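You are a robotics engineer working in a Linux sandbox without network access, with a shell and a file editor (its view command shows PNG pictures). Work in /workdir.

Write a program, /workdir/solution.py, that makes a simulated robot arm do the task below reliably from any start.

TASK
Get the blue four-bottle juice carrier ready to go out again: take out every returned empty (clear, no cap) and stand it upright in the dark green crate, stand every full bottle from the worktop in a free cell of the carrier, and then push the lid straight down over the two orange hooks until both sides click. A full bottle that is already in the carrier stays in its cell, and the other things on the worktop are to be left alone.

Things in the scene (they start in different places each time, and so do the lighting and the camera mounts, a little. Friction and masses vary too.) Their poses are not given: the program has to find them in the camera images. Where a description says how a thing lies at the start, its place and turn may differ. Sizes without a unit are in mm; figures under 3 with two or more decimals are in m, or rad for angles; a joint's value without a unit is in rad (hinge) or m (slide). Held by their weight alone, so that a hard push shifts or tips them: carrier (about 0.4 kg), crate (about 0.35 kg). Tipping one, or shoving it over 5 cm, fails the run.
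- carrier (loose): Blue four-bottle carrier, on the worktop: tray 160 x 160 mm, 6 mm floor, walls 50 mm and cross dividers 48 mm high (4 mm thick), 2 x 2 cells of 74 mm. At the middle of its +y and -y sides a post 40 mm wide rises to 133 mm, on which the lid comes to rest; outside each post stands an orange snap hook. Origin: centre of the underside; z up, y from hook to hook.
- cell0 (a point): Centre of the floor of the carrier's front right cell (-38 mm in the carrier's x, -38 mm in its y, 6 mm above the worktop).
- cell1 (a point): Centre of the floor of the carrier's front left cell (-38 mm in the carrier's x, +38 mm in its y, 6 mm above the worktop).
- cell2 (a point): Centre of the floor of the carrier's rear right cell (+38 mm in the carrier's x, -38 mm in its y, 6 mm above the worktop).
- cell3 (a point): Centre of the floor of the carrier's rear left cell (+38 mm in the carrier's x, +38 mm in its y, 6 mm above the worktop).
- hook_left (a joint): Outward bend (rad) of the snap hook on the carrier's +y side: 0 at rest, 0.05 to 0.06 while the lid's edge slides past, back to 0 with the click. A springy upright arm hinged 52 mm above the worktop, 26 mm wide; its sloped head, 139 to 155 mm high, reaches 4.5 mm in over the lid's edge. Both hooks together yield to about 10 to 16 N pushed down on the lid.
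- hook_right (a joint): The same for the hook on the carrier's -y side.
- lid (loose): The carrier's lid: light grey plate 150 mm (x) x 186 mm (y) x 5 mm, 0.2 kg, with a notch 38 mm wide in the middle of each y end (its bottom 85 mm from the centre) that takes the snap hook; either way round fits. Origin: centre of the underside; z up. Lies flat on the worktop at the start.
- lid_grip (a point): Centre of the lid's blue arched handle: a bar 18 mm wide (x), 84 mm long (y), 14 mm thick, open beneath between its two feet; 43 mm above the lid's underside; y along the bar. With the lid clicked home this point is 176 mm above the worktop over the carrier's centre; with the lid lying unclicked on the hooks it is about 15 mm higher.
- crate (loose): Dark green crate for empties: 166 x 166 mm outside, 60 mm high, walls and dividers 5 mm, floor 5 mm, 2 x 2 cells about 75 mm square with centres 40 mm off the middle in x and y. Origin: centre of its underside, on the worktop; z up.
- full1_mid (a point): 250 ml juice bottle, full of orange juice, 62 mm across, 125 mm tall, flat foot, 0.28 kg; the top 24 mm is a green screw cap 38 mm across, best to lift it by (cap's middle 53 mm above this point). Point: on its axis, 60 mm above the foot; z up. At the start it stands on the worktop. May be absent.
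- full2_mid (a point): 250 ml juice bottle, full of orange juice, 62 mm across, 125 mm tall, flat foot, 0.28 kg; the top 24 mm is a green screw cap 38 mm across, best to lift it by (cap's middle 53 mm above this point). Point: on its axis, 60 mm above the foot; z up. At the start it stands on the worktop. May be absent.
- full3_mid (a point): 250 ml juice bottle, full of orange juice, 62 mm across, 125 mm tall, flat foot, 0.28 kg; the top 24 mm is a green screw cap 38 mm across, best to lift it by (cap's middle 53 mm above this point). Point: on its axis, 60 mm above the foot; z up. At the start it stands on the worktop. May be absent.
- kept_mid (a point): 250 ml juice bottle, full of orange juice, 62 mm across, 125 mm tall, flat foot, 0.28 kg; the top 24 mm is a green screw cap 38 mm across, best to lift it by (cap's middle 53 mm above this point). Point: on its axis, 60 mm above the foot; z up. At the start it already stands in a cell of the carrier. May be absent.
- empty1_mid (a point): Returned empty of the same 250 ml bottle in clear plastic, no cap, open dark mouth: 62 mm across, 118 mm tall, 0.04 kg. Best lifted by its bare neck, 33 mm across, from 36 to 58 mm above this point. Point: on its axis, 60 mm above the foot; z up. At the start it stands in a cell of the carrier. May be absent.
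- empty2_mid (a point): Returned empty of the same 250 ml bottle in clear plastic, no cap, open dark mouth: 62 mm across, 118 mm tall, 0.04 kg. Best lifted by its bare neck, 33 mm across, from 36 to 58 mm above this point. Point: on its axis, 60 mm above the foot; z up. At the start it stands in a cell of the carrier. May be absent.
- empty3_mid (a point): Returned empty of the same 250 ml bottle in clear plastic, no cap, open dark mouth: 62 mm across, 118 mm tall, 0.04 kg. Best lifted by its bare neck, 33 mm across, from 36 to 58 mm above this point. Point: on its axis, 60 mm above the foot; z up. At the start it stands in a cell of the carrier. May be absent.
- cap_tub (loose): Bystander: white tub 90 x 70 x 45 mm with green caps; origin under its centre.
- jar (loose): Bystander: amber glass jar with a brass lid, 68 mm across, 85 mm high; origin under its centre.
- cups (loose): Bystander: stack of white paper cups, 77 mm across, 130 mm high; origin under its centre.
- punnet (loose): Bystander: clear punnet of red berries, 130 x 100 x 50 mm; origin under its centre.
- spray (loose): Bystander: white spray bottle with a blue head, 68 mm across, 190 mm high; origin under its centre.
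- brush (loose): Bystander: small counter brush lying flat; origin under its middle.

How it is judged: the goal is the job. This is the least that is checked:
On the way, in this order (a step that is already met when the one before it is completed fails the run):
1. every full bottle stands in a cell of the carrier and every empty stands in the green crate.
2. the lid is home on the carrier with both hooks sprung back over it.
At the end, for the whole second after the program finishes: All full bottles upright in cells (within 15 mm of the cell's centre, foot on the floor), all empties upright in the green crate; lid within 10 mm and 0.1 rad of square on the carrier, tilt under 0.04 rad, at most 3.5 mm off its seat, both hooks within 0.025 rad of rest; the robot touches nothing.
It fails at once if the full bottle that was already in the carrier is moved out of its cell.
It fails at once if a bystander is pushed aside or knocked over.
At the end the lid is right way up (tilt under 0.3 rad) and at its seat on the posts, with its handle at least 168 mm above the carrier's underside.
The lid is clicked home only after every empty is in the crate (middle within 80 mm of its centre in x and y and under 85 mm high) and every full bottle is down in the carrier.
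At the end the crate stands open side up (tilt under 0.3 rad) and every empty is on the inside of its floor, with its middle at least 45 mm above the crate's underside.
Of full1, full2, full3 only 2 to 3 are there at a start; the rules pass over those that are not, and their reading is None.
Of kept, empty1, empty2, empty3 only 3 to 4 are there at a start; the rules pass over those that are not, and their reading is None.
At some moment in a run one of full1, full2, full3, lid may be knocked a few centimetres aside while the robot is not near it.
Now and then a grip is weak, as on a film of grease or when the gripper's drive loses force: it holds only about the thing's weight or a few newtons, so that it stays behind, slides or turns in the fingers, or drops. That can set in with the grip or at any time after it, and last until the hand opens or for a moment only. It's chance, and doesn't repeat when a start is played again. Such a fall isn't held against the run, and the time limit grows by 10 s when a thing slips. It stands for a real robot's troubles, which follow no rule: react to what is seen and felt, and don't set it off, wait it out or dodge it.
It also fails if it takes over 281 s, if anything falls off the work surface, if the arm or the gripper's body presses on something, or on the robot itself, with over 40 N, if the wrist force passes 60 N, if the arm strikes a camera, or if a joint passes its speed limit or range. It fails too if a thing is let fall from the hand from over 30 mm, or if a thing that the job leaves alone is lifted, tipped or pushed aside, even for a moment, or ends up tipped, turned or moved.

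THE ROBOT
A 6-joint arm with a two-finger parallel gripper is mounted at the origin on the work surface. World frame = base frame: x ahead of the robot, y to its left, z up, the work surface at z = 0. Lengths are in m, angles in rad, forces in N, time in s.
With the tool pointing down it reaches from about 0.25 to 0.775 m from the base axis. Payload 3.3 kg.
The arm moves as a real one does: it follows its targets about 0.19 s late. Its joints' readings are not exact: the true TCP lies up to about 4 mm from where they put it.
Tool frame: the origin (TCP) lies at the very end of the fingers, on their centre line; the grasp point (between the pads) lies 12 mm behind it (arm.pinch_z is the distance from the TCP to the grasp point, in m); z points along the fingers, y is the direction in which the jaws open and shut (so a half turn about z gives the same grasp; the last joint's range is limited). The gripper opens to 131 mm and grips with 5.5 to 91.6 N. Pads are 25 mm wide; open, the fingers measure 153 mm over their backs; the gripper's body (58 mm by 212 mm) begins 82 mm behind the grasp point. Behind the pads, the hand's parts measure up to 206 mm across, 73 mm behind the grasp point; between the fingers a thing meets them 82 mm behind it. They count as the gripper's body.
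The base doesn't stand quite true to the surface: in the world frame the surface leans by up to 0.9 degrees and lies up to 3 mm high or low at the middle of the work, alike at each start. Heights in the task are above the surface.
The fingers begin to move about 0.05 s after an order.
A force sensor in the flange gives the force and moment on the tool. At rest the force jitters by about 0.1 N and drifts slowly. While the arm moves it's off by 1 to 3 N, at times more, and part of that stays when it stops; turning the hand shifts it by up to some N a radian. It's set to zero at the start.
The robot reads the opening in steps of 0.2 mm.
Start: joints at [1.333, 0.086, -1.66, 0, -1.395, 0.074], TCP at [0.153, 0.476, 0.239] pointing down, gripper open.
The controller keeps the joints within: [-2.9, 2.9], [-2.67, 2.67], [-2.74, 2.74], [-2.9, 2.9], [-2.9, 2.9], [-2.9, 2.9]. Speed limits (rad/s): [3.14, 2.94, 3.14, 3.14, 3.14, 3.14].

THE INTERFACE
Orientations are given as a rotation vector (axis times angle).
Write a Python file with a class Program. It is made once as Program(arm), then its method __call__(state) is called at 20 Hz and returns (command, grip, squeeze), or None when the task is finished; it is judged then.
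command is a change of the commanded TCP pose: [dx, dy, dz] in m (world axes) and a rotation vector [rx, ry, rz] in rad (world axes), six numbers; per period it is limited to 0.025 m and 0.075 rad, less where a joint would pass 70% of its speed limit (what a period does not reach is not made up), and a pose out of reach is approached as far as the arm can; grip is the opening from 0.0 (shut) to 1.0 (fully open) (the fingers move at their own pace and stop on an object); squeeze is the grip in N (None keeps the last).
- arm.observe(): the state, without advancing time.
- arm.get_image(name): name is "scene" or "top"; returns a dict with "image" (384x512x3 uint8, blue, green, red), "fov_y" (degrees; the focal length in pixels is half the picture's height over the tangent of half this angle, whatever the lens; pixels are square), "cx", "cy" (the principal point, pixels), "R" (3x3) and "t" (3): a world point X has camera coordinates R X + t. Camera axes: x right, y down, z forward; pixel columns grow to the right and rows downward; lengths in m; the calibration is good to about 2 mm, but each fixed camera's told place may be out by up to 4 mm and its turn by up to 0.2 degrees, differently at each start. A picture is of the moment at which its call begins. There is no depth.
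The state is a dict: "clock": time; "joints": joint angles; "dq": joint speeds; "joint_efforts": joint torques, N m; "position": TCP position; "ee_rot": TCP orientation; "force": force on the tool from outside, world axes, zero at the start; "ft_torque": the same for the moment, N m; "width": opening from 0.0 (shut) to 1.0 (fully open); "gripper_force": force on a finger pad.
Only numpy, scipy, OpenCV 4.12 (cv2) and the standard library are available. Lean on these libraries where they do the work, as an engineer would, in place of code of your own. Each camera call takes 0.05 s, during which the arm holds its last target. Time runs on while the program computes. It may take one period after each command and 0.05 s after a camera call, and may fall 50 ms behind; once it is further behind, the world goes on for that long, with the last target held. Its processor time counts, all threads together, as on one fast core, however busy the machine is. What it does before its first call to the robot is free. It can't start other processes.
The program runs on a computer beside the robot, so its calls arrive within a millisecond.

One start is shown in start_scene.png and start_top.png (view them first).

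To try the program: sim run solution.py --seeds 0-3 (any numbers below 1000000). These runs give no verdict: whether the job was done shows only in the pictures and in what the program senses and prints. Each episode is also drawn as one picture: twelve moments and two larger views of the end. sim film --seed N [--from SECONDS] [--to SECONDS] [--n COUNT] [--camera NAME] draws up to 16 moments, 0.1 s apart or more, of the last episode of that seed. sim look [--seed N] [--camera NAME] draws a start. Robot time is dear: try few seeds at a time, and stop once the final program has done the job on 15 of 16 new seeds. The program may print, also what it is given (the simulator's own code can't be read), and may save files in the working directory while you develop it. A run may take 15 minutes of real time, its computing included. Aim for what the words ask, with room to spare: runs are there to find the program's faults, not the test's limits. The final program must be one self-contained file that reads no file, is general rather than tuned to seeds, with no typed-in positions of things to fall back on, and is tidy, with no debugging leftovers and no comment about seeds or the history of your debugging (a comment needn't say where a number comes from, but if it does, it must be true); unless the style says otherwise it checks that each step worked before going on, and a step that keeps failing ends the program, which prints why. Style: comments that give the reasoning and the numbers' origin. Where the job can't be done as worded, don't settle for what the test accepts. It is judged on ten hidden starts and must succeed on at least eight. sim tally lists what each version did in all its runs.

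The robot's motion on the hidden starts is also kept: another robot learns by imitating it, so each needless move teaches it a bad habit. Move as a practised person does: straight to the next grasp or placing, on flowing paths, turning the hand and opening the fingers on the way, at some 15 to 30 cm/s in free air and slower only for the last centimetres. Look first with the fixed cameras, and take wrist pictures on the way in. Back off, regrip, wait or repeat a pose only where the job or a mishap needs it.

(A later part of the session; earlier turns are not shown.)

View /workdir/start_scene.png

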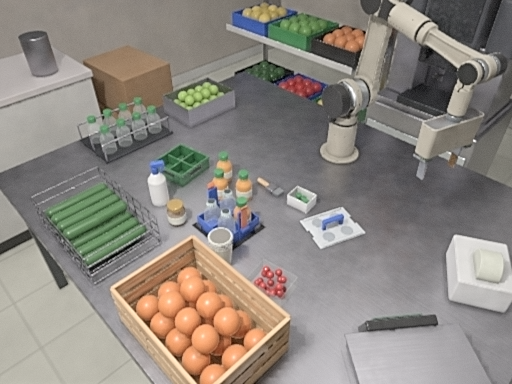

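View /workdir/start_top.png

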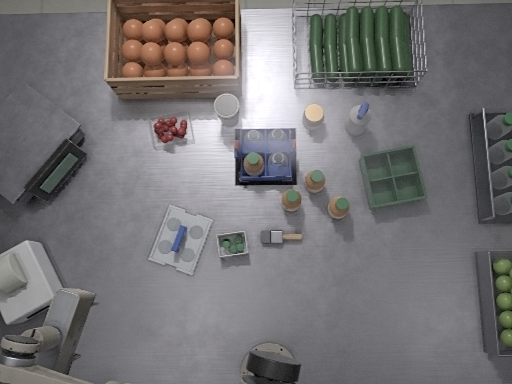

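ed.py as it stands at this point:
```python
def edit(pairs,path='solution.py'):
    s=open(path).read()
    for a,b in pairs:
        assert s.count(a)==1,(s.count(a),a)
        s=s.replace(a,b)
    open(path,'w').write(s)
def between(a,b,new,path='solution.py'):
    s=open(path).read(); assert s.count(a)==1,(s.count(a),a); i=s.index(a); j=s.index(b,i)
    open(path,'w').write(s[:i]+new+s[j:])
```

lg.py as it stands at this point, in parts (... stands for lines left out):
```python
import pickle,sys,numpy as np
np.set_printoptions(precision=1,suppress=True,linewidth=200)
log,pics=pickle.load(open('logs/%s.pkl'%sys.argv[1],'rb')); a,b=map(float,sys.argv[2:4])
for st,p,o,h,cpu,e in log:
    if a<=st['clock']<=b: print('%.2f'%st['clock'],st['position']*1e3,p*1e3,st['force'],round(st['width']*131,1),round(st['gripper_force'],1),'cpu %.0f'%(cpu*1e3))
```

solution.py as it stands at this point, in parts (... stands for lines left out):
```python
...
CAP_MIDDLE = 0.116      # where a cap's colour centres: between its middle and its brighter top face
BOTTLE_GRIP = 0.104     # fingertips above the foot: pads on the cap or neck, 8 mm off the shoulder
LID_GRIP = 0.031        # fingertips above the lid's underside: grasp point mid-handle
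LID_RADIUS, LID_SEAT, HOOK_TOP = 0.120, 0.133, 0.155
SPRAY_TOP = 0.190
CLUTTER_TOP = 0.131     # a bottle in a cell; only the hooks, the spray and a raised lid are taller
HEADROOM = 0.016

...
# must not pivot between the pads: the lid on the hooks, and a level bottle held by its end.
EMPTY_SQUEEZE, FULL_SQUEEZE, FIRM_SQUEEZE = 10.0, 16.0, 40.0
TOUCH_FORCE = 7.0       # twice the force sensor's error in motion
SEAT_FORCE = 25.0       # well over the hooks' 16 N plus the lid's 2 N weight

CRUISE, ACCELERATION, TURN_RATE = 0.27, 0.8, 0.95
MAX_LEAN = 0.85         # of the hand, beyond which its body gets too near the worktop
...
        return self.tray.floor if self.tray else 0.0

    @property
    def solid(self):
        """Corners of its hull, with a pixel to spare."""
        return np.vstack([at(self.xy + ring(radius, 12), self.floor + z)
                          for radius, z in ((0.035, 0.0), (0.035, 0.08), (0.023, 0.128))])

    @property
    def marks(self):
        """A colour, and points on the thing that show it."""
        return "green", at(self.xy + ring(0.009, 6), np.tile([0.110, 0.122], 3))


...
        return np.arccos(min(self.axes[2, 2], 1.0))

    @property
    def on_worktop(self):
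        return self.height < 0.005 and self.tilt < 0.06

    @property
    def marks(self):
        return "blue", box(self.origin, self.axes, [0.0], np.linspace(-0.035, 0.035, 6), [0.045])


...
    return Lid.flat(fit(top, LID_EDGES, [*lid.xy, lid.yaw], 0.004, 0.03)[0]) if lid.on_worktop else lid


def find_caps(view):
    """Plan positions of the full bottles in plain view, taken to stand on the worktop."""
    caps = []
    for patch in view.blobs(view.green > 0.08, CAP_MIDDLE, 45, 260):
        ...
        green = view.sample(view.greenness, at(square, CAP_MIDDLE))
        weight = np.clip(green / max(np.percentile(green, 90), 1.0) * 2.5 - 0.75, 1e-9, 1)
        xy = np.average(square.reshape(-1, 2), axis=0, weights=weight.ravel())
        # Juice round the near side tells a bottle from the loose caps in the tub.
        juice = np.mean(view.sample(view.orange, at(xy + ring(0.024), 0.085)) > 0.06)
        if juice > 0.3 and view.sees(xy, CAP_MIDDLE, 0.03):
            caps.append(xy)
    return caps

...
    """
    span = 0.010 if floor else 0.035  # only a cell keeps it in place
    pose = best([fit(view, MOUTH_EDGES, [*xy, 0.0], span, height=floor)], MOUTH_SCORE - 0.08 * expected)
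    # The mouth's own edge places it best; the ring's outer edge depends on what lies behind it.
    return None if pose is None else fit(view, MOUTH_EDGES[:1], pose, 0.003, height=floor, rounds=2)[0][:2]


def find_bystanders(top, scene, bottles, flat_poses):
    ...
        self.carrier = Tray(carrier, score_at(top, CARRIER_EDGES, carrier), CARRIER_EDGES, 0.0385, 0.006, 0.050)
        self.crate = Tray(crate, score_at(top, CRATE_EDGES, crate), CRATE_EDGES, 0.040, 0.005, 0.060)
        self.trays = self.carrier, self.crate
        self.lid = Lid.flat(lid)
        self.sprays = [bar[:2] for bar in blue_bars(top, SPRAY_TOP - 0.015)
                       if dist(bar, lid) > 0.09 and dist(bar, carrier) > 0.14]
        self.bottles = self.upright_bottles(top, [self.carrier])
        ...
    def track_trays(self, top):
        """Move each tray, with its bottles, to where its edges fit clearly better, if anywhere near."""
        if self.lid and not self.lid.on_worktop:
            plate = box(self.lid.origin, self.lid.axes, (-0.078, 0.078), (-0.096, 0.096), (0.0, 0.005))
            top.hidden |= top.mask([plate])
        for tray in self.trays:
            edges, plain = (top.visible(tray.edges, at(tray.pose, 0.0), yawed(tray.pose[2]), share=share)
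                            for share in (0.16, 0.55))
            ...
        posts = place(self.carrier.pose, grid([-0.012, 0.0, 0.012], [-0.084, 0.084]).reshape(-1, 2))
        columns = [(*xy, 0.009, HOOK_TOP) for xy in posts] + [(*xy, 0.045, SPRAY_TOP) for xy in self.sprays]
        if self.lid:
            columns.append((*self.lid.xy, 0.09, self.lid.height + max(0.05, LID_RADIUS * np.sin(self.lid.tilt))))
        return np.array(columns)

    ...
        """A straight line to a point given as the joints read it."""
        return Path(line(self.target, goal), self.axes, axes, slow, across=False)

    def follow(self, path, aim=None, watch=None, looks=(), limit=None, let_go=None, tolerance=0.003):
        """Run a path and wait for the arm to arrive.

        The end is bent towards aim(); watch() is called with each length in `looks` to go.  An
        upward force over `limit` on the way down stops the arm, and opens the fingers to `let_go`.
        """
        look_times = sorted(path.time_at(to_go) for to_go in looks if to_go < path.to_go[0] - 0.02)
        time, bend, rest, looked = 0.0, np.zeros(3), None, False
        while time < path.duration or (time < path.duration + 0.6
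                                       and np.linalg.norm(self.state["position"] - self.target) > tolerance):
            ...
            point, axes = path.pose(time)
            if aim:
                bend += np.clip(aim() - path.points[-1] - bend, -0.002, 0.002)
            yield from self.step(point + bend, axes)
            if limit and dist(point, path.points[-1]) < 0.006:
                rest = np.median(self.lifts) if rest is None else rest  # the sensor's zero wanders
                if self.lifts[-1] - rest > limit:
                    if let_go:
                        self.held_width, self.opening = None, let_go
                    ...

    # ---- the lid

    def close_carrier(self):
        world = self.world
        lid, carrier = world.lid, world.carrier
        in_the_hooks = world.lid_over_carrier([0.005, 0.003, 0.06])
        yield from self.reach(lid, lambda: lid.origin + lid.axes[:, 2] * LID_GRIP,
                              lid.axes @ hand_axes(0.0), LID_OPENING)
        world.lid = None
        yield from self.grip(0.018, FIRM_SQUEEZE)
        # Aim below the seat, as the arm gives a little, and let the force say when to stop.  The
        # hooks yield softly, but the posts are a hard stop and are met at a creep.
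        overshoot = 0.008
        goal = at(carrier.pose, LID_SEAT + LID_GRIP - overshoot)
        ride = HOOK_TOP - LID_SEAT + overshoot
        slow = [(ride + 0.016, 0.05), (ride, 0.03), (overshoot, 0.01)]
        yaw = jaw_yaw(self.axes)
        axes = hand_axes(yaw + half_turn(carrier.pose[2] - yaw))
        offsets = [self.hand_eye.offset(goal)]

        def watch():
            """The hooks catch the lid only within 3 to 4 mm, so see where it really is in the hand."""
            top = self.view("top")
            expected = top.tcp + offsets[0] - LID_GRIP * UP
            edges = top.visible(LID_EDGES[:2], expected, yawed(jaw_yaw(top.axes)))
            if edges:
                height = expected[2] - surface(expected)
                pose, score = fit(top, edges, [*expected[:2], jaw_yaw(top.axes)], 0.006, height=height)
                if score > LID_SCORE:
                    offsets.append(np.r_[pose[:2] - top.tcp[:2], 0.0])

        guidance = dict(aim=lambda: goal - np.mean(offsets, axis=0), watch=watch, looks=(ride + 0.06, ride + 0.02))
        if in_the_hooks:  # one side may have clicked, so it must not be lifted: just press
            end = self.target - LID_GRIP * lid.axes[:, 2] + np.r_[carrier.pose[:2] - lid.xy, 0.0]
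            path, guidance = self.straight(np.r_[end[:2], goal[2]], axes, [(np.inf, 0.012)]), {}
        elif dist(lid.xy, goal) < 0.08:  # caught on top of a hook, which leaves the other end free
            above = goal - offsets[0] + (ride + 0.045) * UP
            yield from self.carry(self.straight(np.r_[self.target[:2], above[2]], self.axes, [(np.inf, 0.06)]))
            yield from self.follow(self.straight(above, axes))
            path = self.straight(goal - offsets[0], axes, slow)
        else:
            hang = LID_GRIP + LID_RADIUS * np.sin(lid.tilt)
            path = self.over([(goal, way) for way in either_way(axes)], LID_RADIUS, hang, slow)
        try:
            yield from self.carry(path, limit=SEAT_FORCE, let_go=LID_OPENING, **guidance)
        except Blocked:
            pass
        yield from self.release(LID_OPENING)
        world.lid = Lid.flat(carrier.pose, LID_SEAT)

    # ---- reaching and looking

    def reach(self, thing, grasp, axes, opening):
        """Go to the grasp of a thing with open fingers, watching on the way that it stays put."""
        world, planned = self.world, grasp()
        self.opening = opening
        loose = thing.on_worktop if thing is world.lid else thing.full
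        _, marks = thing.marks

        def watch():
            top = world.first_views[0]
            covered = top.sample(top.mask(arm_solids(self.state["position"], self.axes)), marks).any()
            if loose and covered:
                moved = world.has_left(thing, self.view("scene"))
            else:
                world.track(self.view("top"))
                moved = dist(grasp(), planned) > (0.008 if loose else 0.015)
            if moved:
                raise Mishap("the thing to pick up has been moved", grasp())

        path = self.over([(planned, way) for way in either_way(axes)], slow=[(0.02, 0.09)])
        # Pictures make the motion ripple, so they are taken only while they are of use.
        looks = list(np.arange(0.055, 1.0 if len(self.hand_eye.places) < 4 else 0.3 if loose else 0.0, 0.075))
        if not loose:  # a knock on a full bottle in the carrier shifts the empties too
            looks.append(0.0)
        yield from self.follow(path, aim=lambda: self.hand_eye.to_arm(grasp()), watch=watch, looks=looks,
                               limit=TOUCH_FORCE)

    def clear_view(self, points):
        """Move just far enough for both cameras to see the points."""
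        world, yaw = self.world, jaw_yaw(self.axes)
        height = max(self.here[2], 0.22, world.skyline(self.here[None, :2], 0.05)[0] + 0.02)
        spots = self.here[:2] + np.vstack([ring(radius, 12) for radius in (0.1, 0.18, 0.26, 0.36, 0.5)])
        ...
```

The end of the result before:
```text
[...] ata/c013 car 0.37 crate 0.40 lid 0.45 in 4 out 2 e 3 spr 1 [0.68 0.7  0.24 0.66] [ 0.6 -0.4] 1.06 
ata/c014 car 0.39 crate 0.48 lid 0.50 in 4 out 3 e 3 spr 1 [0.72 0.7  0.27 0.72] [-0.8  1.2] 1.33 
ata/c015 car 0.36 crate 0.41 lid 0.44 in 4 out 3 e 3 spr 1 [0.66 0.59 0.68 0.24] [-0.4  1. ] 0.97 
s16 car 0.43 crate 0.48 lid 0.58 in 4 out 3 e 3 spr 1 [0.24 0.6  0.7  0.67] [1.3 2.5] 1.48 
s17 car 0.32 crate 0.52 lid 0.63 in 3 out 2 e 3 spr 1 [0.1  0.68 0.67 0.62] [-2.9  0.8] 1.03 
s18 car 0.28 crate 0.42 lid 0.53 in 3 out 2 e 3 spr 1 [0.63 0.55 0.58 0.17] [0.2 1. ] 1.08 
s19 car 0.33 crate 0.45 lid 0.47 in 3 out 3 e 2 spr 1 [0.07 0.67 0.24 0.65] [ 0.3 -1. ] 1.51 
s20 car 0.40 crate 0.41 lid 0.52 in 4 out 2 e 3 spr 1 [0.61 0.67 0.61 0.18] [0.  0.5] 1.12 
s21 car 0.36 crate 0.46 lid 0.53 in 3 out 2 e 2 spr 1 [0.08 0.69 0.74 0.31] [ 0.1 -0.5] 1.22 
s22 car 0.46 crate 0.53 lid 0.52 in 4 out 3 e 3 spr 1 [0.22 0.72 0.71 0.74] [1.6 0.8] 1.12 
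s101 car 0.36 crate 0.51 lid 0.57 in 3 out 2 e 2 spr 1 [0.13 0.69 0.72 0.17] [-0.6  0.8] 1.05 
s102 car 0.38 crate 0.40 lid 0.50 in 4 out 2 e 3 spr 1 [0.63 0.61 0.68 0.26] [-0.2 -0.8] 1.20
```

View /workdir/g0.png

View /workdir/g1.png

View /workdir/g2.png

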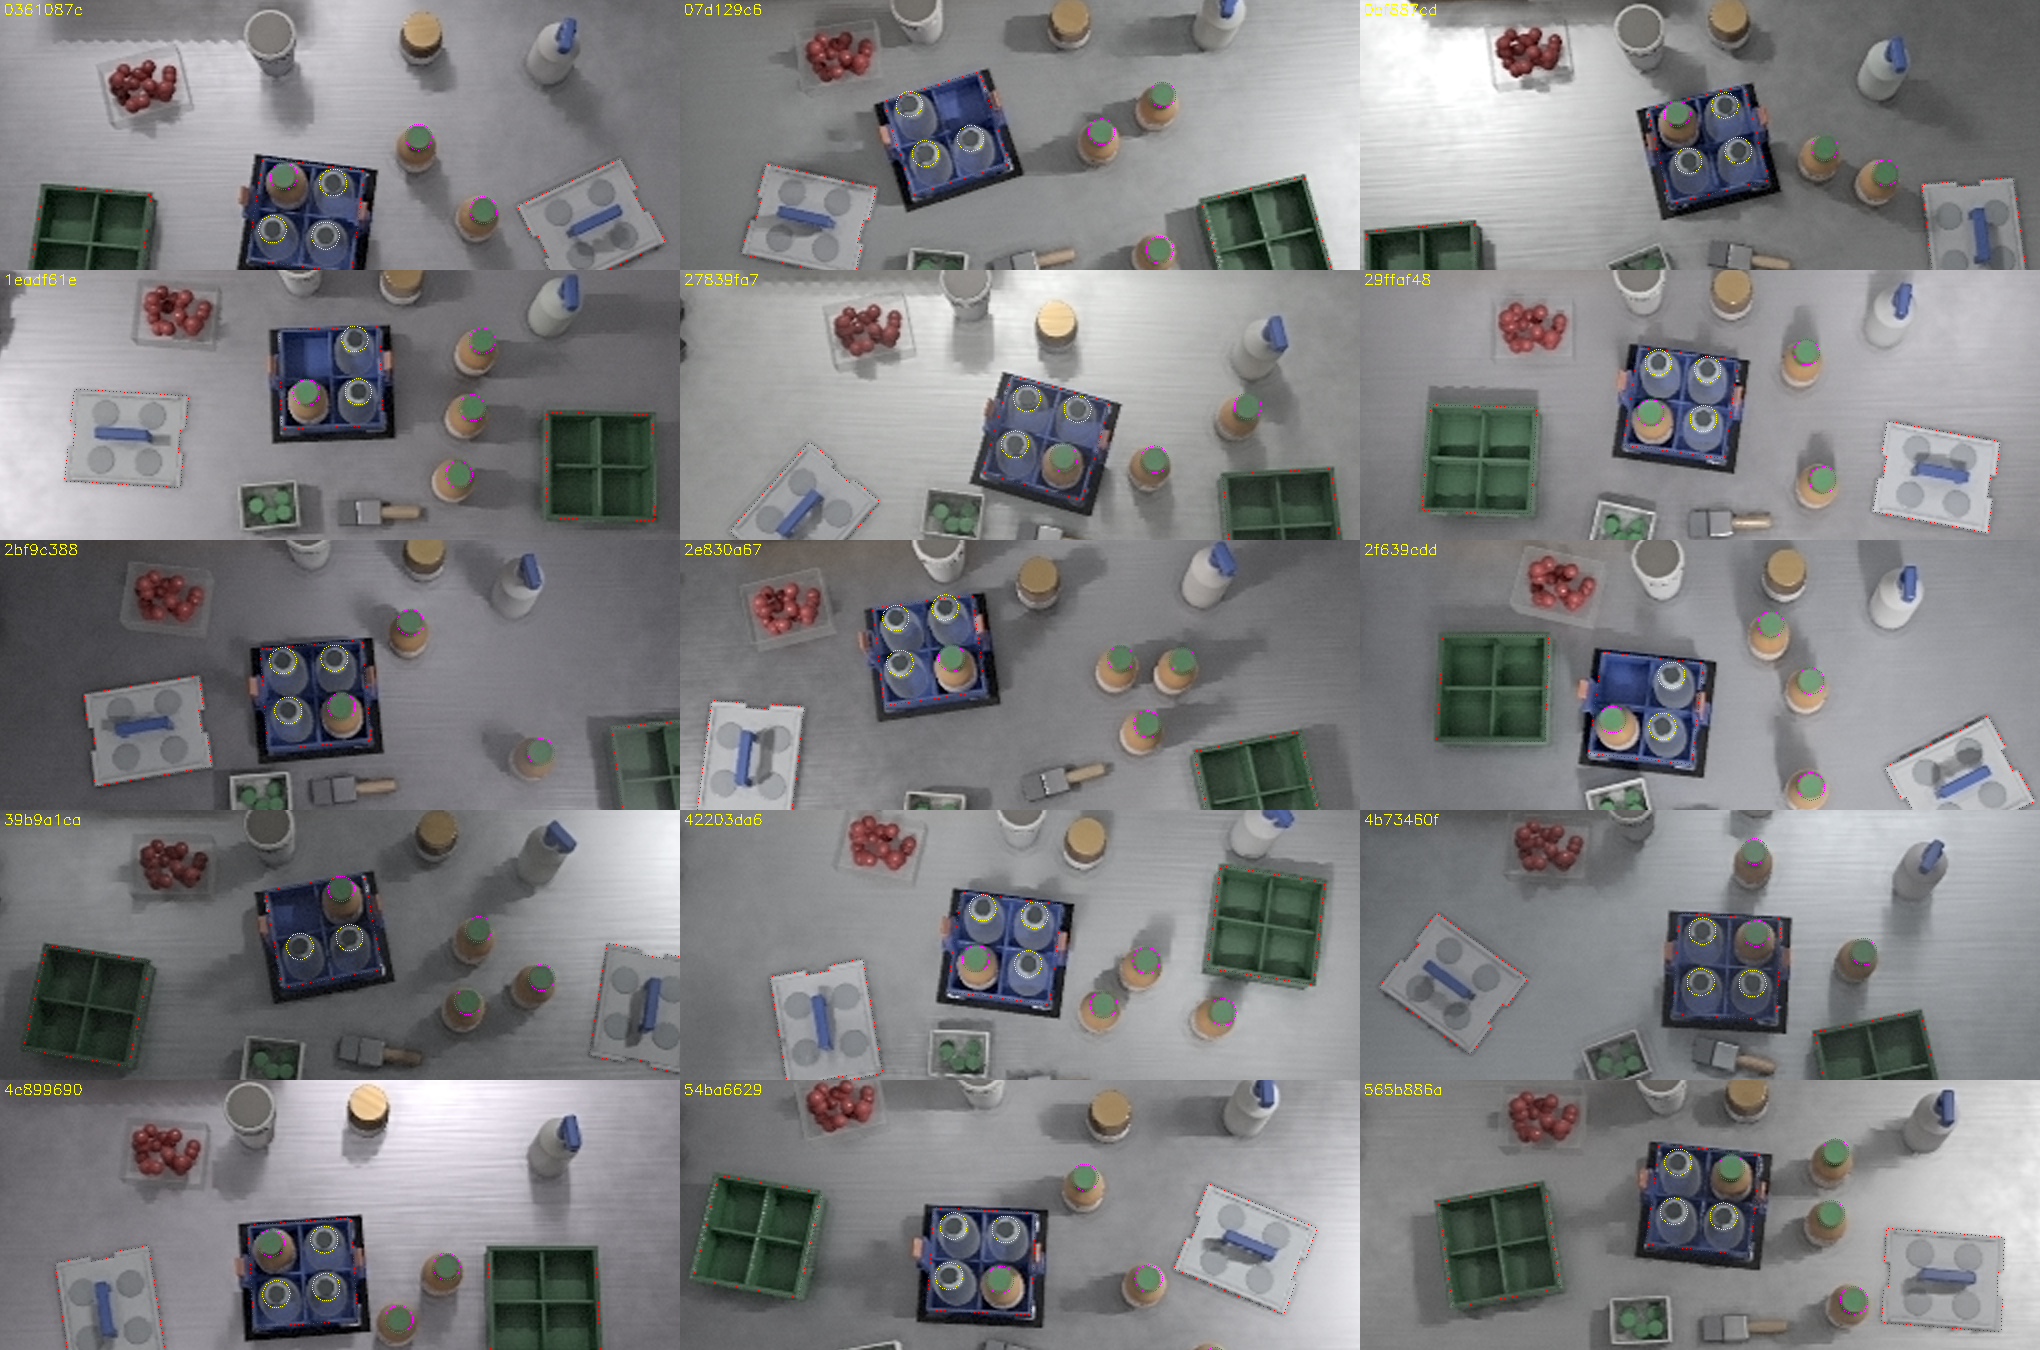

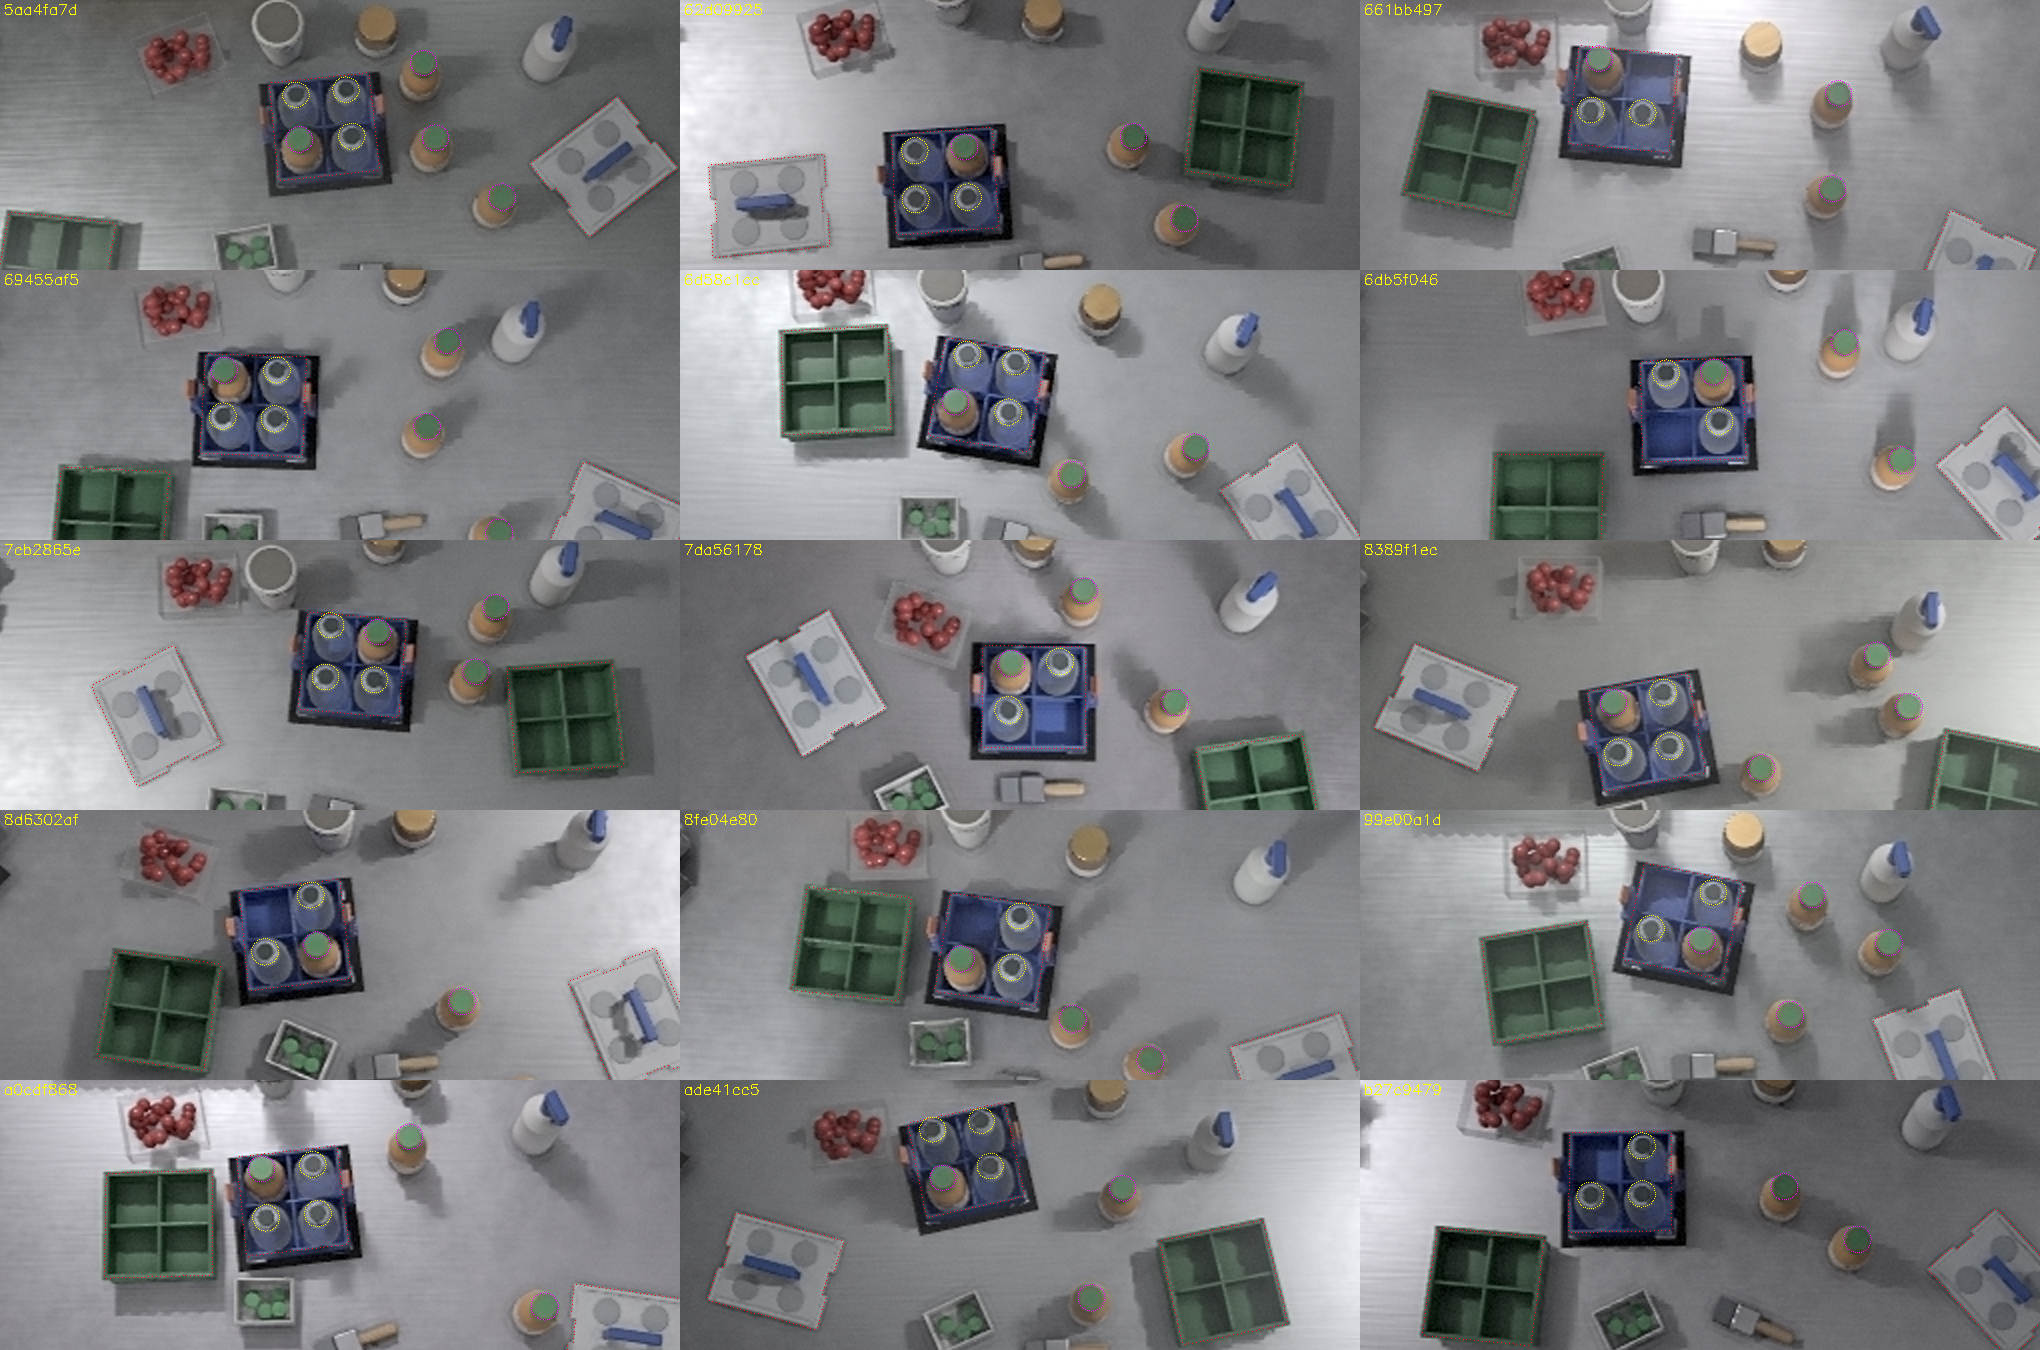

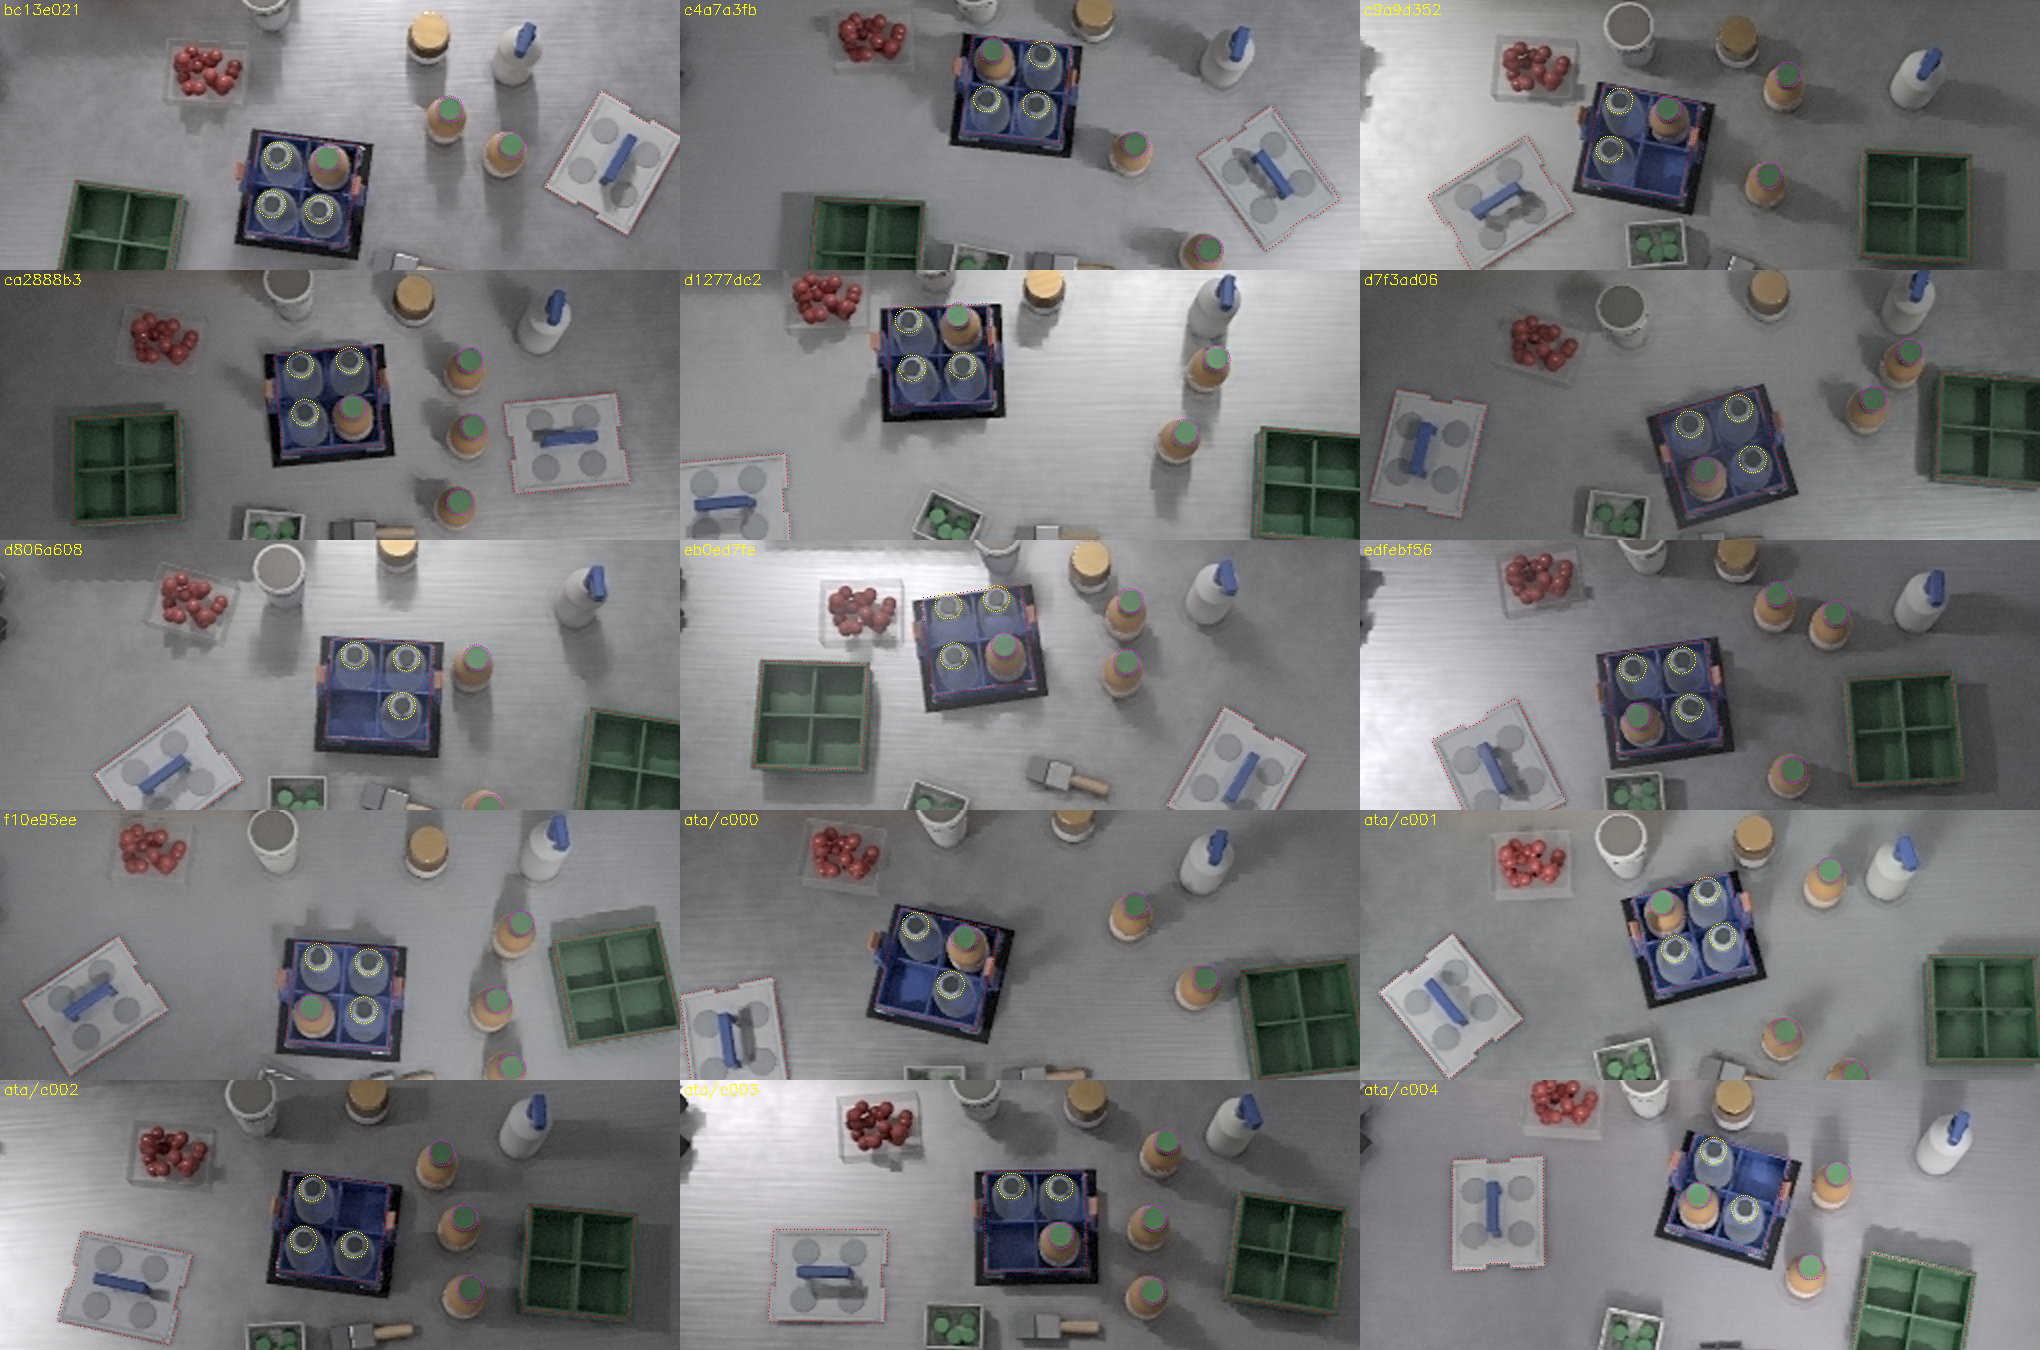

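```bash
cd /workdir && cat > e102.py <<'EOF'
from ed import *
edit([
("""SEAT_FORCE = 25.0       # well over the hooks' 16 N plus the lid's 2 N weight
""","""SEAT_FORCE = 22.0       # over the hooks' 16 N plus the lid's 2 N weight and the sensor's error
"""),
("""        # Juice round the near side tells a bottle from the loose caps in the tub.
        juice = np.mean(view.sample(view.orange, at(xy + ring(0.024), 0.085)) > 0.06)
        if juice > 0.3 and view.sees(xy, CAP_MIDDLE, 0.03):
""","""        if shows_juice(view, xy) and view.sees(xy, CAP_MIDDLE, 0.03):  # the loose caps in the tub show none
"""),
("""def find_caps(view):
""","""def shows_juice(view, xy):
    \"\"\"Whether a bottle standing here has juice round the near side of its shoulder.\"\"\"
    return np.mean(view.sample(view.orange, at(xy + ring(0.024), 0.085)) > 0.06) > 0.3


def find_caps(view):
"""),
("""    # The mouth's own edge places it best; the ring's outer edge depends on what lies behind it.
    return None if pose is None else fit(view, MOUTH_EDGES[:1], pose, 0.003, height=floor, rounds=2)[0][:2]
""","""    if pose is None or shows_juice(view, pose[:2]):
        return None
    # The mouth's own edge places it best; the ring's outer edge depends on what lies behind it.
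    return fit(view, MOUTH_EDGES[:1], pose, 0.003, height=floor, rounds=2)[0][:2]
"""),
("""    @property
    def marks(self):
        return "blue",""","""    @property
    def solid(self):
        return box(self.origin, self.axes, (-0.078, 0.078), (-0.096, 0.096), (0.0, 0.005))

    @property
    def marks(self):
        return "blue","""),
("""        self.lid = Lid.flat(lid)
""","""        self.lid, self.lid_start = Lid.flat(lid), lid[:2]
"""),
("""            plate = box(self.lid.origin, self.lid.axes, (-0.078, 0.078), (-0.096, 0.096), (0.0, 0.005))
            top.hidden |= top.mask([plate])
""","""            top.hidden |= top.mask([self.lid.solid])
"""),
("""    def follow(self, path, aim=None, watch=None, looks=(), limit=None, let_go=None, tolerance=0.003):
        \"\"\"Run a path and wait for the arm to arrive.

        The end is bent towards aim(); watch() is called with each length in `looks` to go.  An
        upward force over `limit` on the way down stops the arm, and opens the fingers to `let_go`.
        \"\"\"
""","""    def follow(self, path, aim=None, twist=None, watch=None, looks=(), limit=None, lasting=1, let_go=None,
               tolerance=0.003):
        \"\"\"Run a path and wait for the arm to arrive.

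        The end is bent towards aim() and the hand turned by twist(); watch() is called with each
        length in `looks` to go.  An upward force over `limit` on the way down, `lasting` this many
        periods, stops the arm and opens the fingers to `let_go`.
        \"\"\"
"""),
("time, bend, rest, looked = 0.0, np.zeros(3), None, False","time, bend, yaw, rest, looked = 0.0, np.zeros(3), 0.0, None, False"),
("""            yield from self.step(point + bend, axes)
""","""            if twist:
                yaw += np.clip(twist() - yaw, -0.015, 0.015)
            yield from self.step(point + bend, yawed(yaw) @ axes)
"""),
("if self.lifts[-1] - rest > limit:","if min(self.lifts[-lasting:]) - rest > limit:"),
("""LID_RADIUS, LID_SEAT, HOOK_TOP = 0.120, 0.133, 0.155
""","""LID_RADIUS, LID_SEAT, HOOK_TOP = 0.120, 0.133, 0.155
OVERSHOOT = 0.008       # the lid is aimed below its seat, as the arm gives; the force says when to stop
"""),
])
between("    def close_carrier(self):","    # ---- reaching and looking",'''    def close_carrier(self):
        world = self.world
        lid, in_the_hooks = world.lid, world.lid_over_carrier([0.005, 0.003, 0.06])
        yield from self.reach(lid, lambda: lid.origin + lid.axes[:, 2] * LID_GRIP,
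                              lid.axes @ hand_axes(0.0), LID_OPENING)
        world.lid = None
        grasp, unloaded = self.target, np.median(self.lifts[-3:])
        yield from self.grip(0.018, FIRM_SQUEEZE)
        if not in_the_hooks and dist(lid.xy, world.carrier.pose) < 0.08:
            # It lies askew on the carrier.  If one side has clicked, lifting it would drag the carrier
            # along, so tug first: free, it pulls with its own 2 N; hooked, with some 5 N more.
            yield from self.carry(self.straight(grasp + 0.007 * UP, self.axes, [(np.inf, 0.015)]), tolerance=0.001)
            yield from self.hold(3)
            in_the_hooks = unloaded - np.median(self.lifts[-3:]) > 4.5
            if not in_the_hooks:
                yield from self.uncover_carrier(lid)
        try:
            yield from self.press_in_place(lid, grasp) if in_the_hooks else self.bring_lid(lid)
        except Blocked:
            pass
        yield from self.release(LID_OPENING)
        world.lid = Lid.flat(world.carrier.pose, LID_SEAT)

    def seat_pose(self):
        """The TCP pose that pushes the lid home, with the least turn of the hand."""
        pose, yaw = self.world.carrier.pose, jaw_yaw(self.axes)
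        return at(pose, LID_SEAT + LID_GRIP - OVERSHOOT), hand_axes(yaw + half_turn(pose[2] - yaw))

    def press(self, path, **guidance):
        """The lid's edge leaving a hook's slope can give a jolt of 20 N, but only for one period."""
        yield from self.carry(path, limit=SEAT_FORCE, lasting=2, let_go=LID_OPENING, **guidance)

    def bring_lid(self, lid):
        """Carry the lid over the hooks and push it down, in one move."""
        carrier, (goal, axes) = self.world.carrier, self.seat_pose()
        planned_yaw, offsets = carrier.pose[2], [self.hand_eye.offset(goal)]

        def watch():
            """The hooks catch the lid only within 3 to 4 mm, so see where it and the carrier really are."""
            top = self.view("top")
            held = self.held_lid(top)
            edges = top.visible(LID_EDGES[:2], held.origin, held.axes)
            if edges and dist(held.xy, goal) < 0.1:
                pose, score = fit(top, edges, [*held.xy, held.yaw], 0.006, height=held.height)
                if score > LID_SCORE:
                    offsets.append(np.r_[pose[:2] - top.tcp[:2], 0.0])
            top.hidden |= top.mask([held.solid])
            self.world.track_trays(top)

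        # The hooks yield softly, but the posts are a hard stop and are met at a creep.
        ride = HOOK_TOP - LID_SEAT + OVERSHOOT
        slow = [(ride + 0.016, 0.05), (ride, 0.03), (OVERSHOOT, 0.01)]
        path = self.over([(goal, way) for way in either_way(axes)], LID_RADIUS, LID_GRIP + lid.droop, slow)
        yield from self.press(path, aim=lambda: self.seat_pose()[0] - np.mean(offsets, axis=0),
                              twist=lambda: carrier.pose[2] - planned_yaw,
                              watch=watch, looks=ride + np.array([0.22, 0.06, 0.02]))

    def held_lid(self, view):
        return Lid(self.hand_eye.to_camera(view.tcp) - LID_GRIP * UP, yawed(jaw_yaw(view.axes)))

    def uncover_carrier(self, lid):
        """Hold the lid aside and find the carrier anew: the likely reason for a miss is that it has moved."""
        centre = self.world.carrier.pose[:2]
        aside = at(centre + 0.24 * unit(self.world.lid_start - centre), SPRAY_TOP + HEADROOM + LID_GRIP)
        yield from self.follow(self.over([(aside, self.seat_pose()[1])], LID_RADIUS, LID_GRIP + lid.droop))
        top = self.view("top")
        top.hidden |= top.mask([self.held_lid(top).solid])
        self.world.track_trays(top)

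    def press_in_place(self, lid, grasp):
        """Slide a lid that is between the hooks to the middle, within the notches' play, and push it down."""
        pose, (goal, axes) = self.world.carrier.pose, self.seat_pose()
        origin = grasp - LID_GRIP * lid.axes[:, 2] + np.r_[np.clip(pose[:2] - lid.xy, -0.007, 0.007), 0.0]
        square = yawed(np.clip(half_turn(pose[2] - lid.yaw), -0.1, 0.1))
        middle = origin + LID_GRIP * square @ lid.axes[:, 2]
        yield from self.carry(self.straight(middle, square @ self.axes, [(np.inf, 0.02)]))
        yield from self.press(self.straight(np.r_[origin[:2], goal[2]], hand_axes(jaw_yaw(self.axes)), [(np.inf, 0.012)]))

''')
edit([("""        pose, (goal, axes) = self.world.carrier.pose, self.seat_pose()
        origin =""","""        pose = self.world.carrier.pose
        origin ="""),
("""        yield from self.press(self.straight(np.r_[origin[:2], goal[2]], hand_axes(jaw_yaw(self.axes)), [(np.inf, 0.012)]))
""","""        goal = np.r_[origin[:2], self.seat_pose()[0][2]]
        yield from self.press(self.straight(goal, hand_axes(jaw_yaw(self.axes)), [(np.inf, 0.012)]))
"""),
("""    @property
    def on_worktop(self):
""","""    @property
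    def droop(self):
        \"\"\"How far its corners can lie below or above its middle.\"\"\"
        return LID_RADIUS * np.sin(self.tilt)

    @property
    def on_worktop(self):
"""),
("max(0.05, LID_RADIUS * np.sin(self.lid.tilt))","max(0.05, self.lid.droop)"),
])
EOF
python3 e102.py; awk 'length>120{print FNR": "$0}' solution.py
cat > t36.py <<'EOF'
from solution import *
import pickle,sys,time,glob
np.set_printoptions(precision=1,suppress=True,linewidth=200)
def V(p,shift=(0,0)):
    v=View(p[2],shift); v.hidden=v.mask(arm_solids(p[1]['position'],rotation(p[1]['ee_rot']))); return v
for t in sys.argv[1:]:
    log,pics=pickle.load(open('logs/%s.pkl'%t,'rb')); w=World(V(pics[0]),V(pics[1])); P=w.carrier.pose.copy(); out=[]
    L=[l[0]['clock'] for l in log if l[3]==.018]
    if not L: continue
    for p in pics[2:]:
        c=p[1]['clock']
        if p[0]!='top' or c>L[-1]: continue
        v=V(p); a=w.carrier.pose.copy()
        if c>L[0]:
            e=log[-1][5]; v.hidden|=v.mask([Lid(p[1]['position']+e-LID_GRIP*UP,yawed(jaw_yaw(rotation(p[1]['ee_rot'])))).solid])
            E=v.visible(CARRIER_EDGES,at(a,0),yawed(a[2]),share=.02)
            if E: out.append('[%.2f %.2f]'%(sum(len(x[0]) for x in E)/sum(len(x[0]) for x in CARRIER_EDGES),score_at(v,E,a)/w.carrier.score))
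        w.track_trays(v)
        if (a!=w.carrier.pose).any(): out.append('%s%.1f %s'%('LID ' if c>L[0] else '',c,(w.carrier.pose-P)*1e3))
    print(t,*out)
EOF
python3 t36.py s101 r101 s0 s3 s6 s7 s16 s17 s18 s19 s20 s21 s22 r0 r1 r2 r3 r4 r7 r9 r10 r12 r19
```

```text
s101 [0.53 0.65] LID 30.7 [ -3.3   0.  -40.7] [0.39 1.26]
r101 [0.53 0.65] LID 30.8 [ -3.3   0.  -40.7] [0.39 1.25]
Traceback (most recent call last):
  File "/workdir/t36.py", line 15, in <module>
    e=log[-1][5]; v.hidden|=v.mask([Lid(p[1]['position']+e-LID_GRIP*UP,yawed(jaw_yaw(rotation(p[1]['ee_rot'])))).solid])
                                        ~~~~~~~~~~~~~~~~^~
ValueError: operands could not be broadcast together with shapes (3,) (4,)
```

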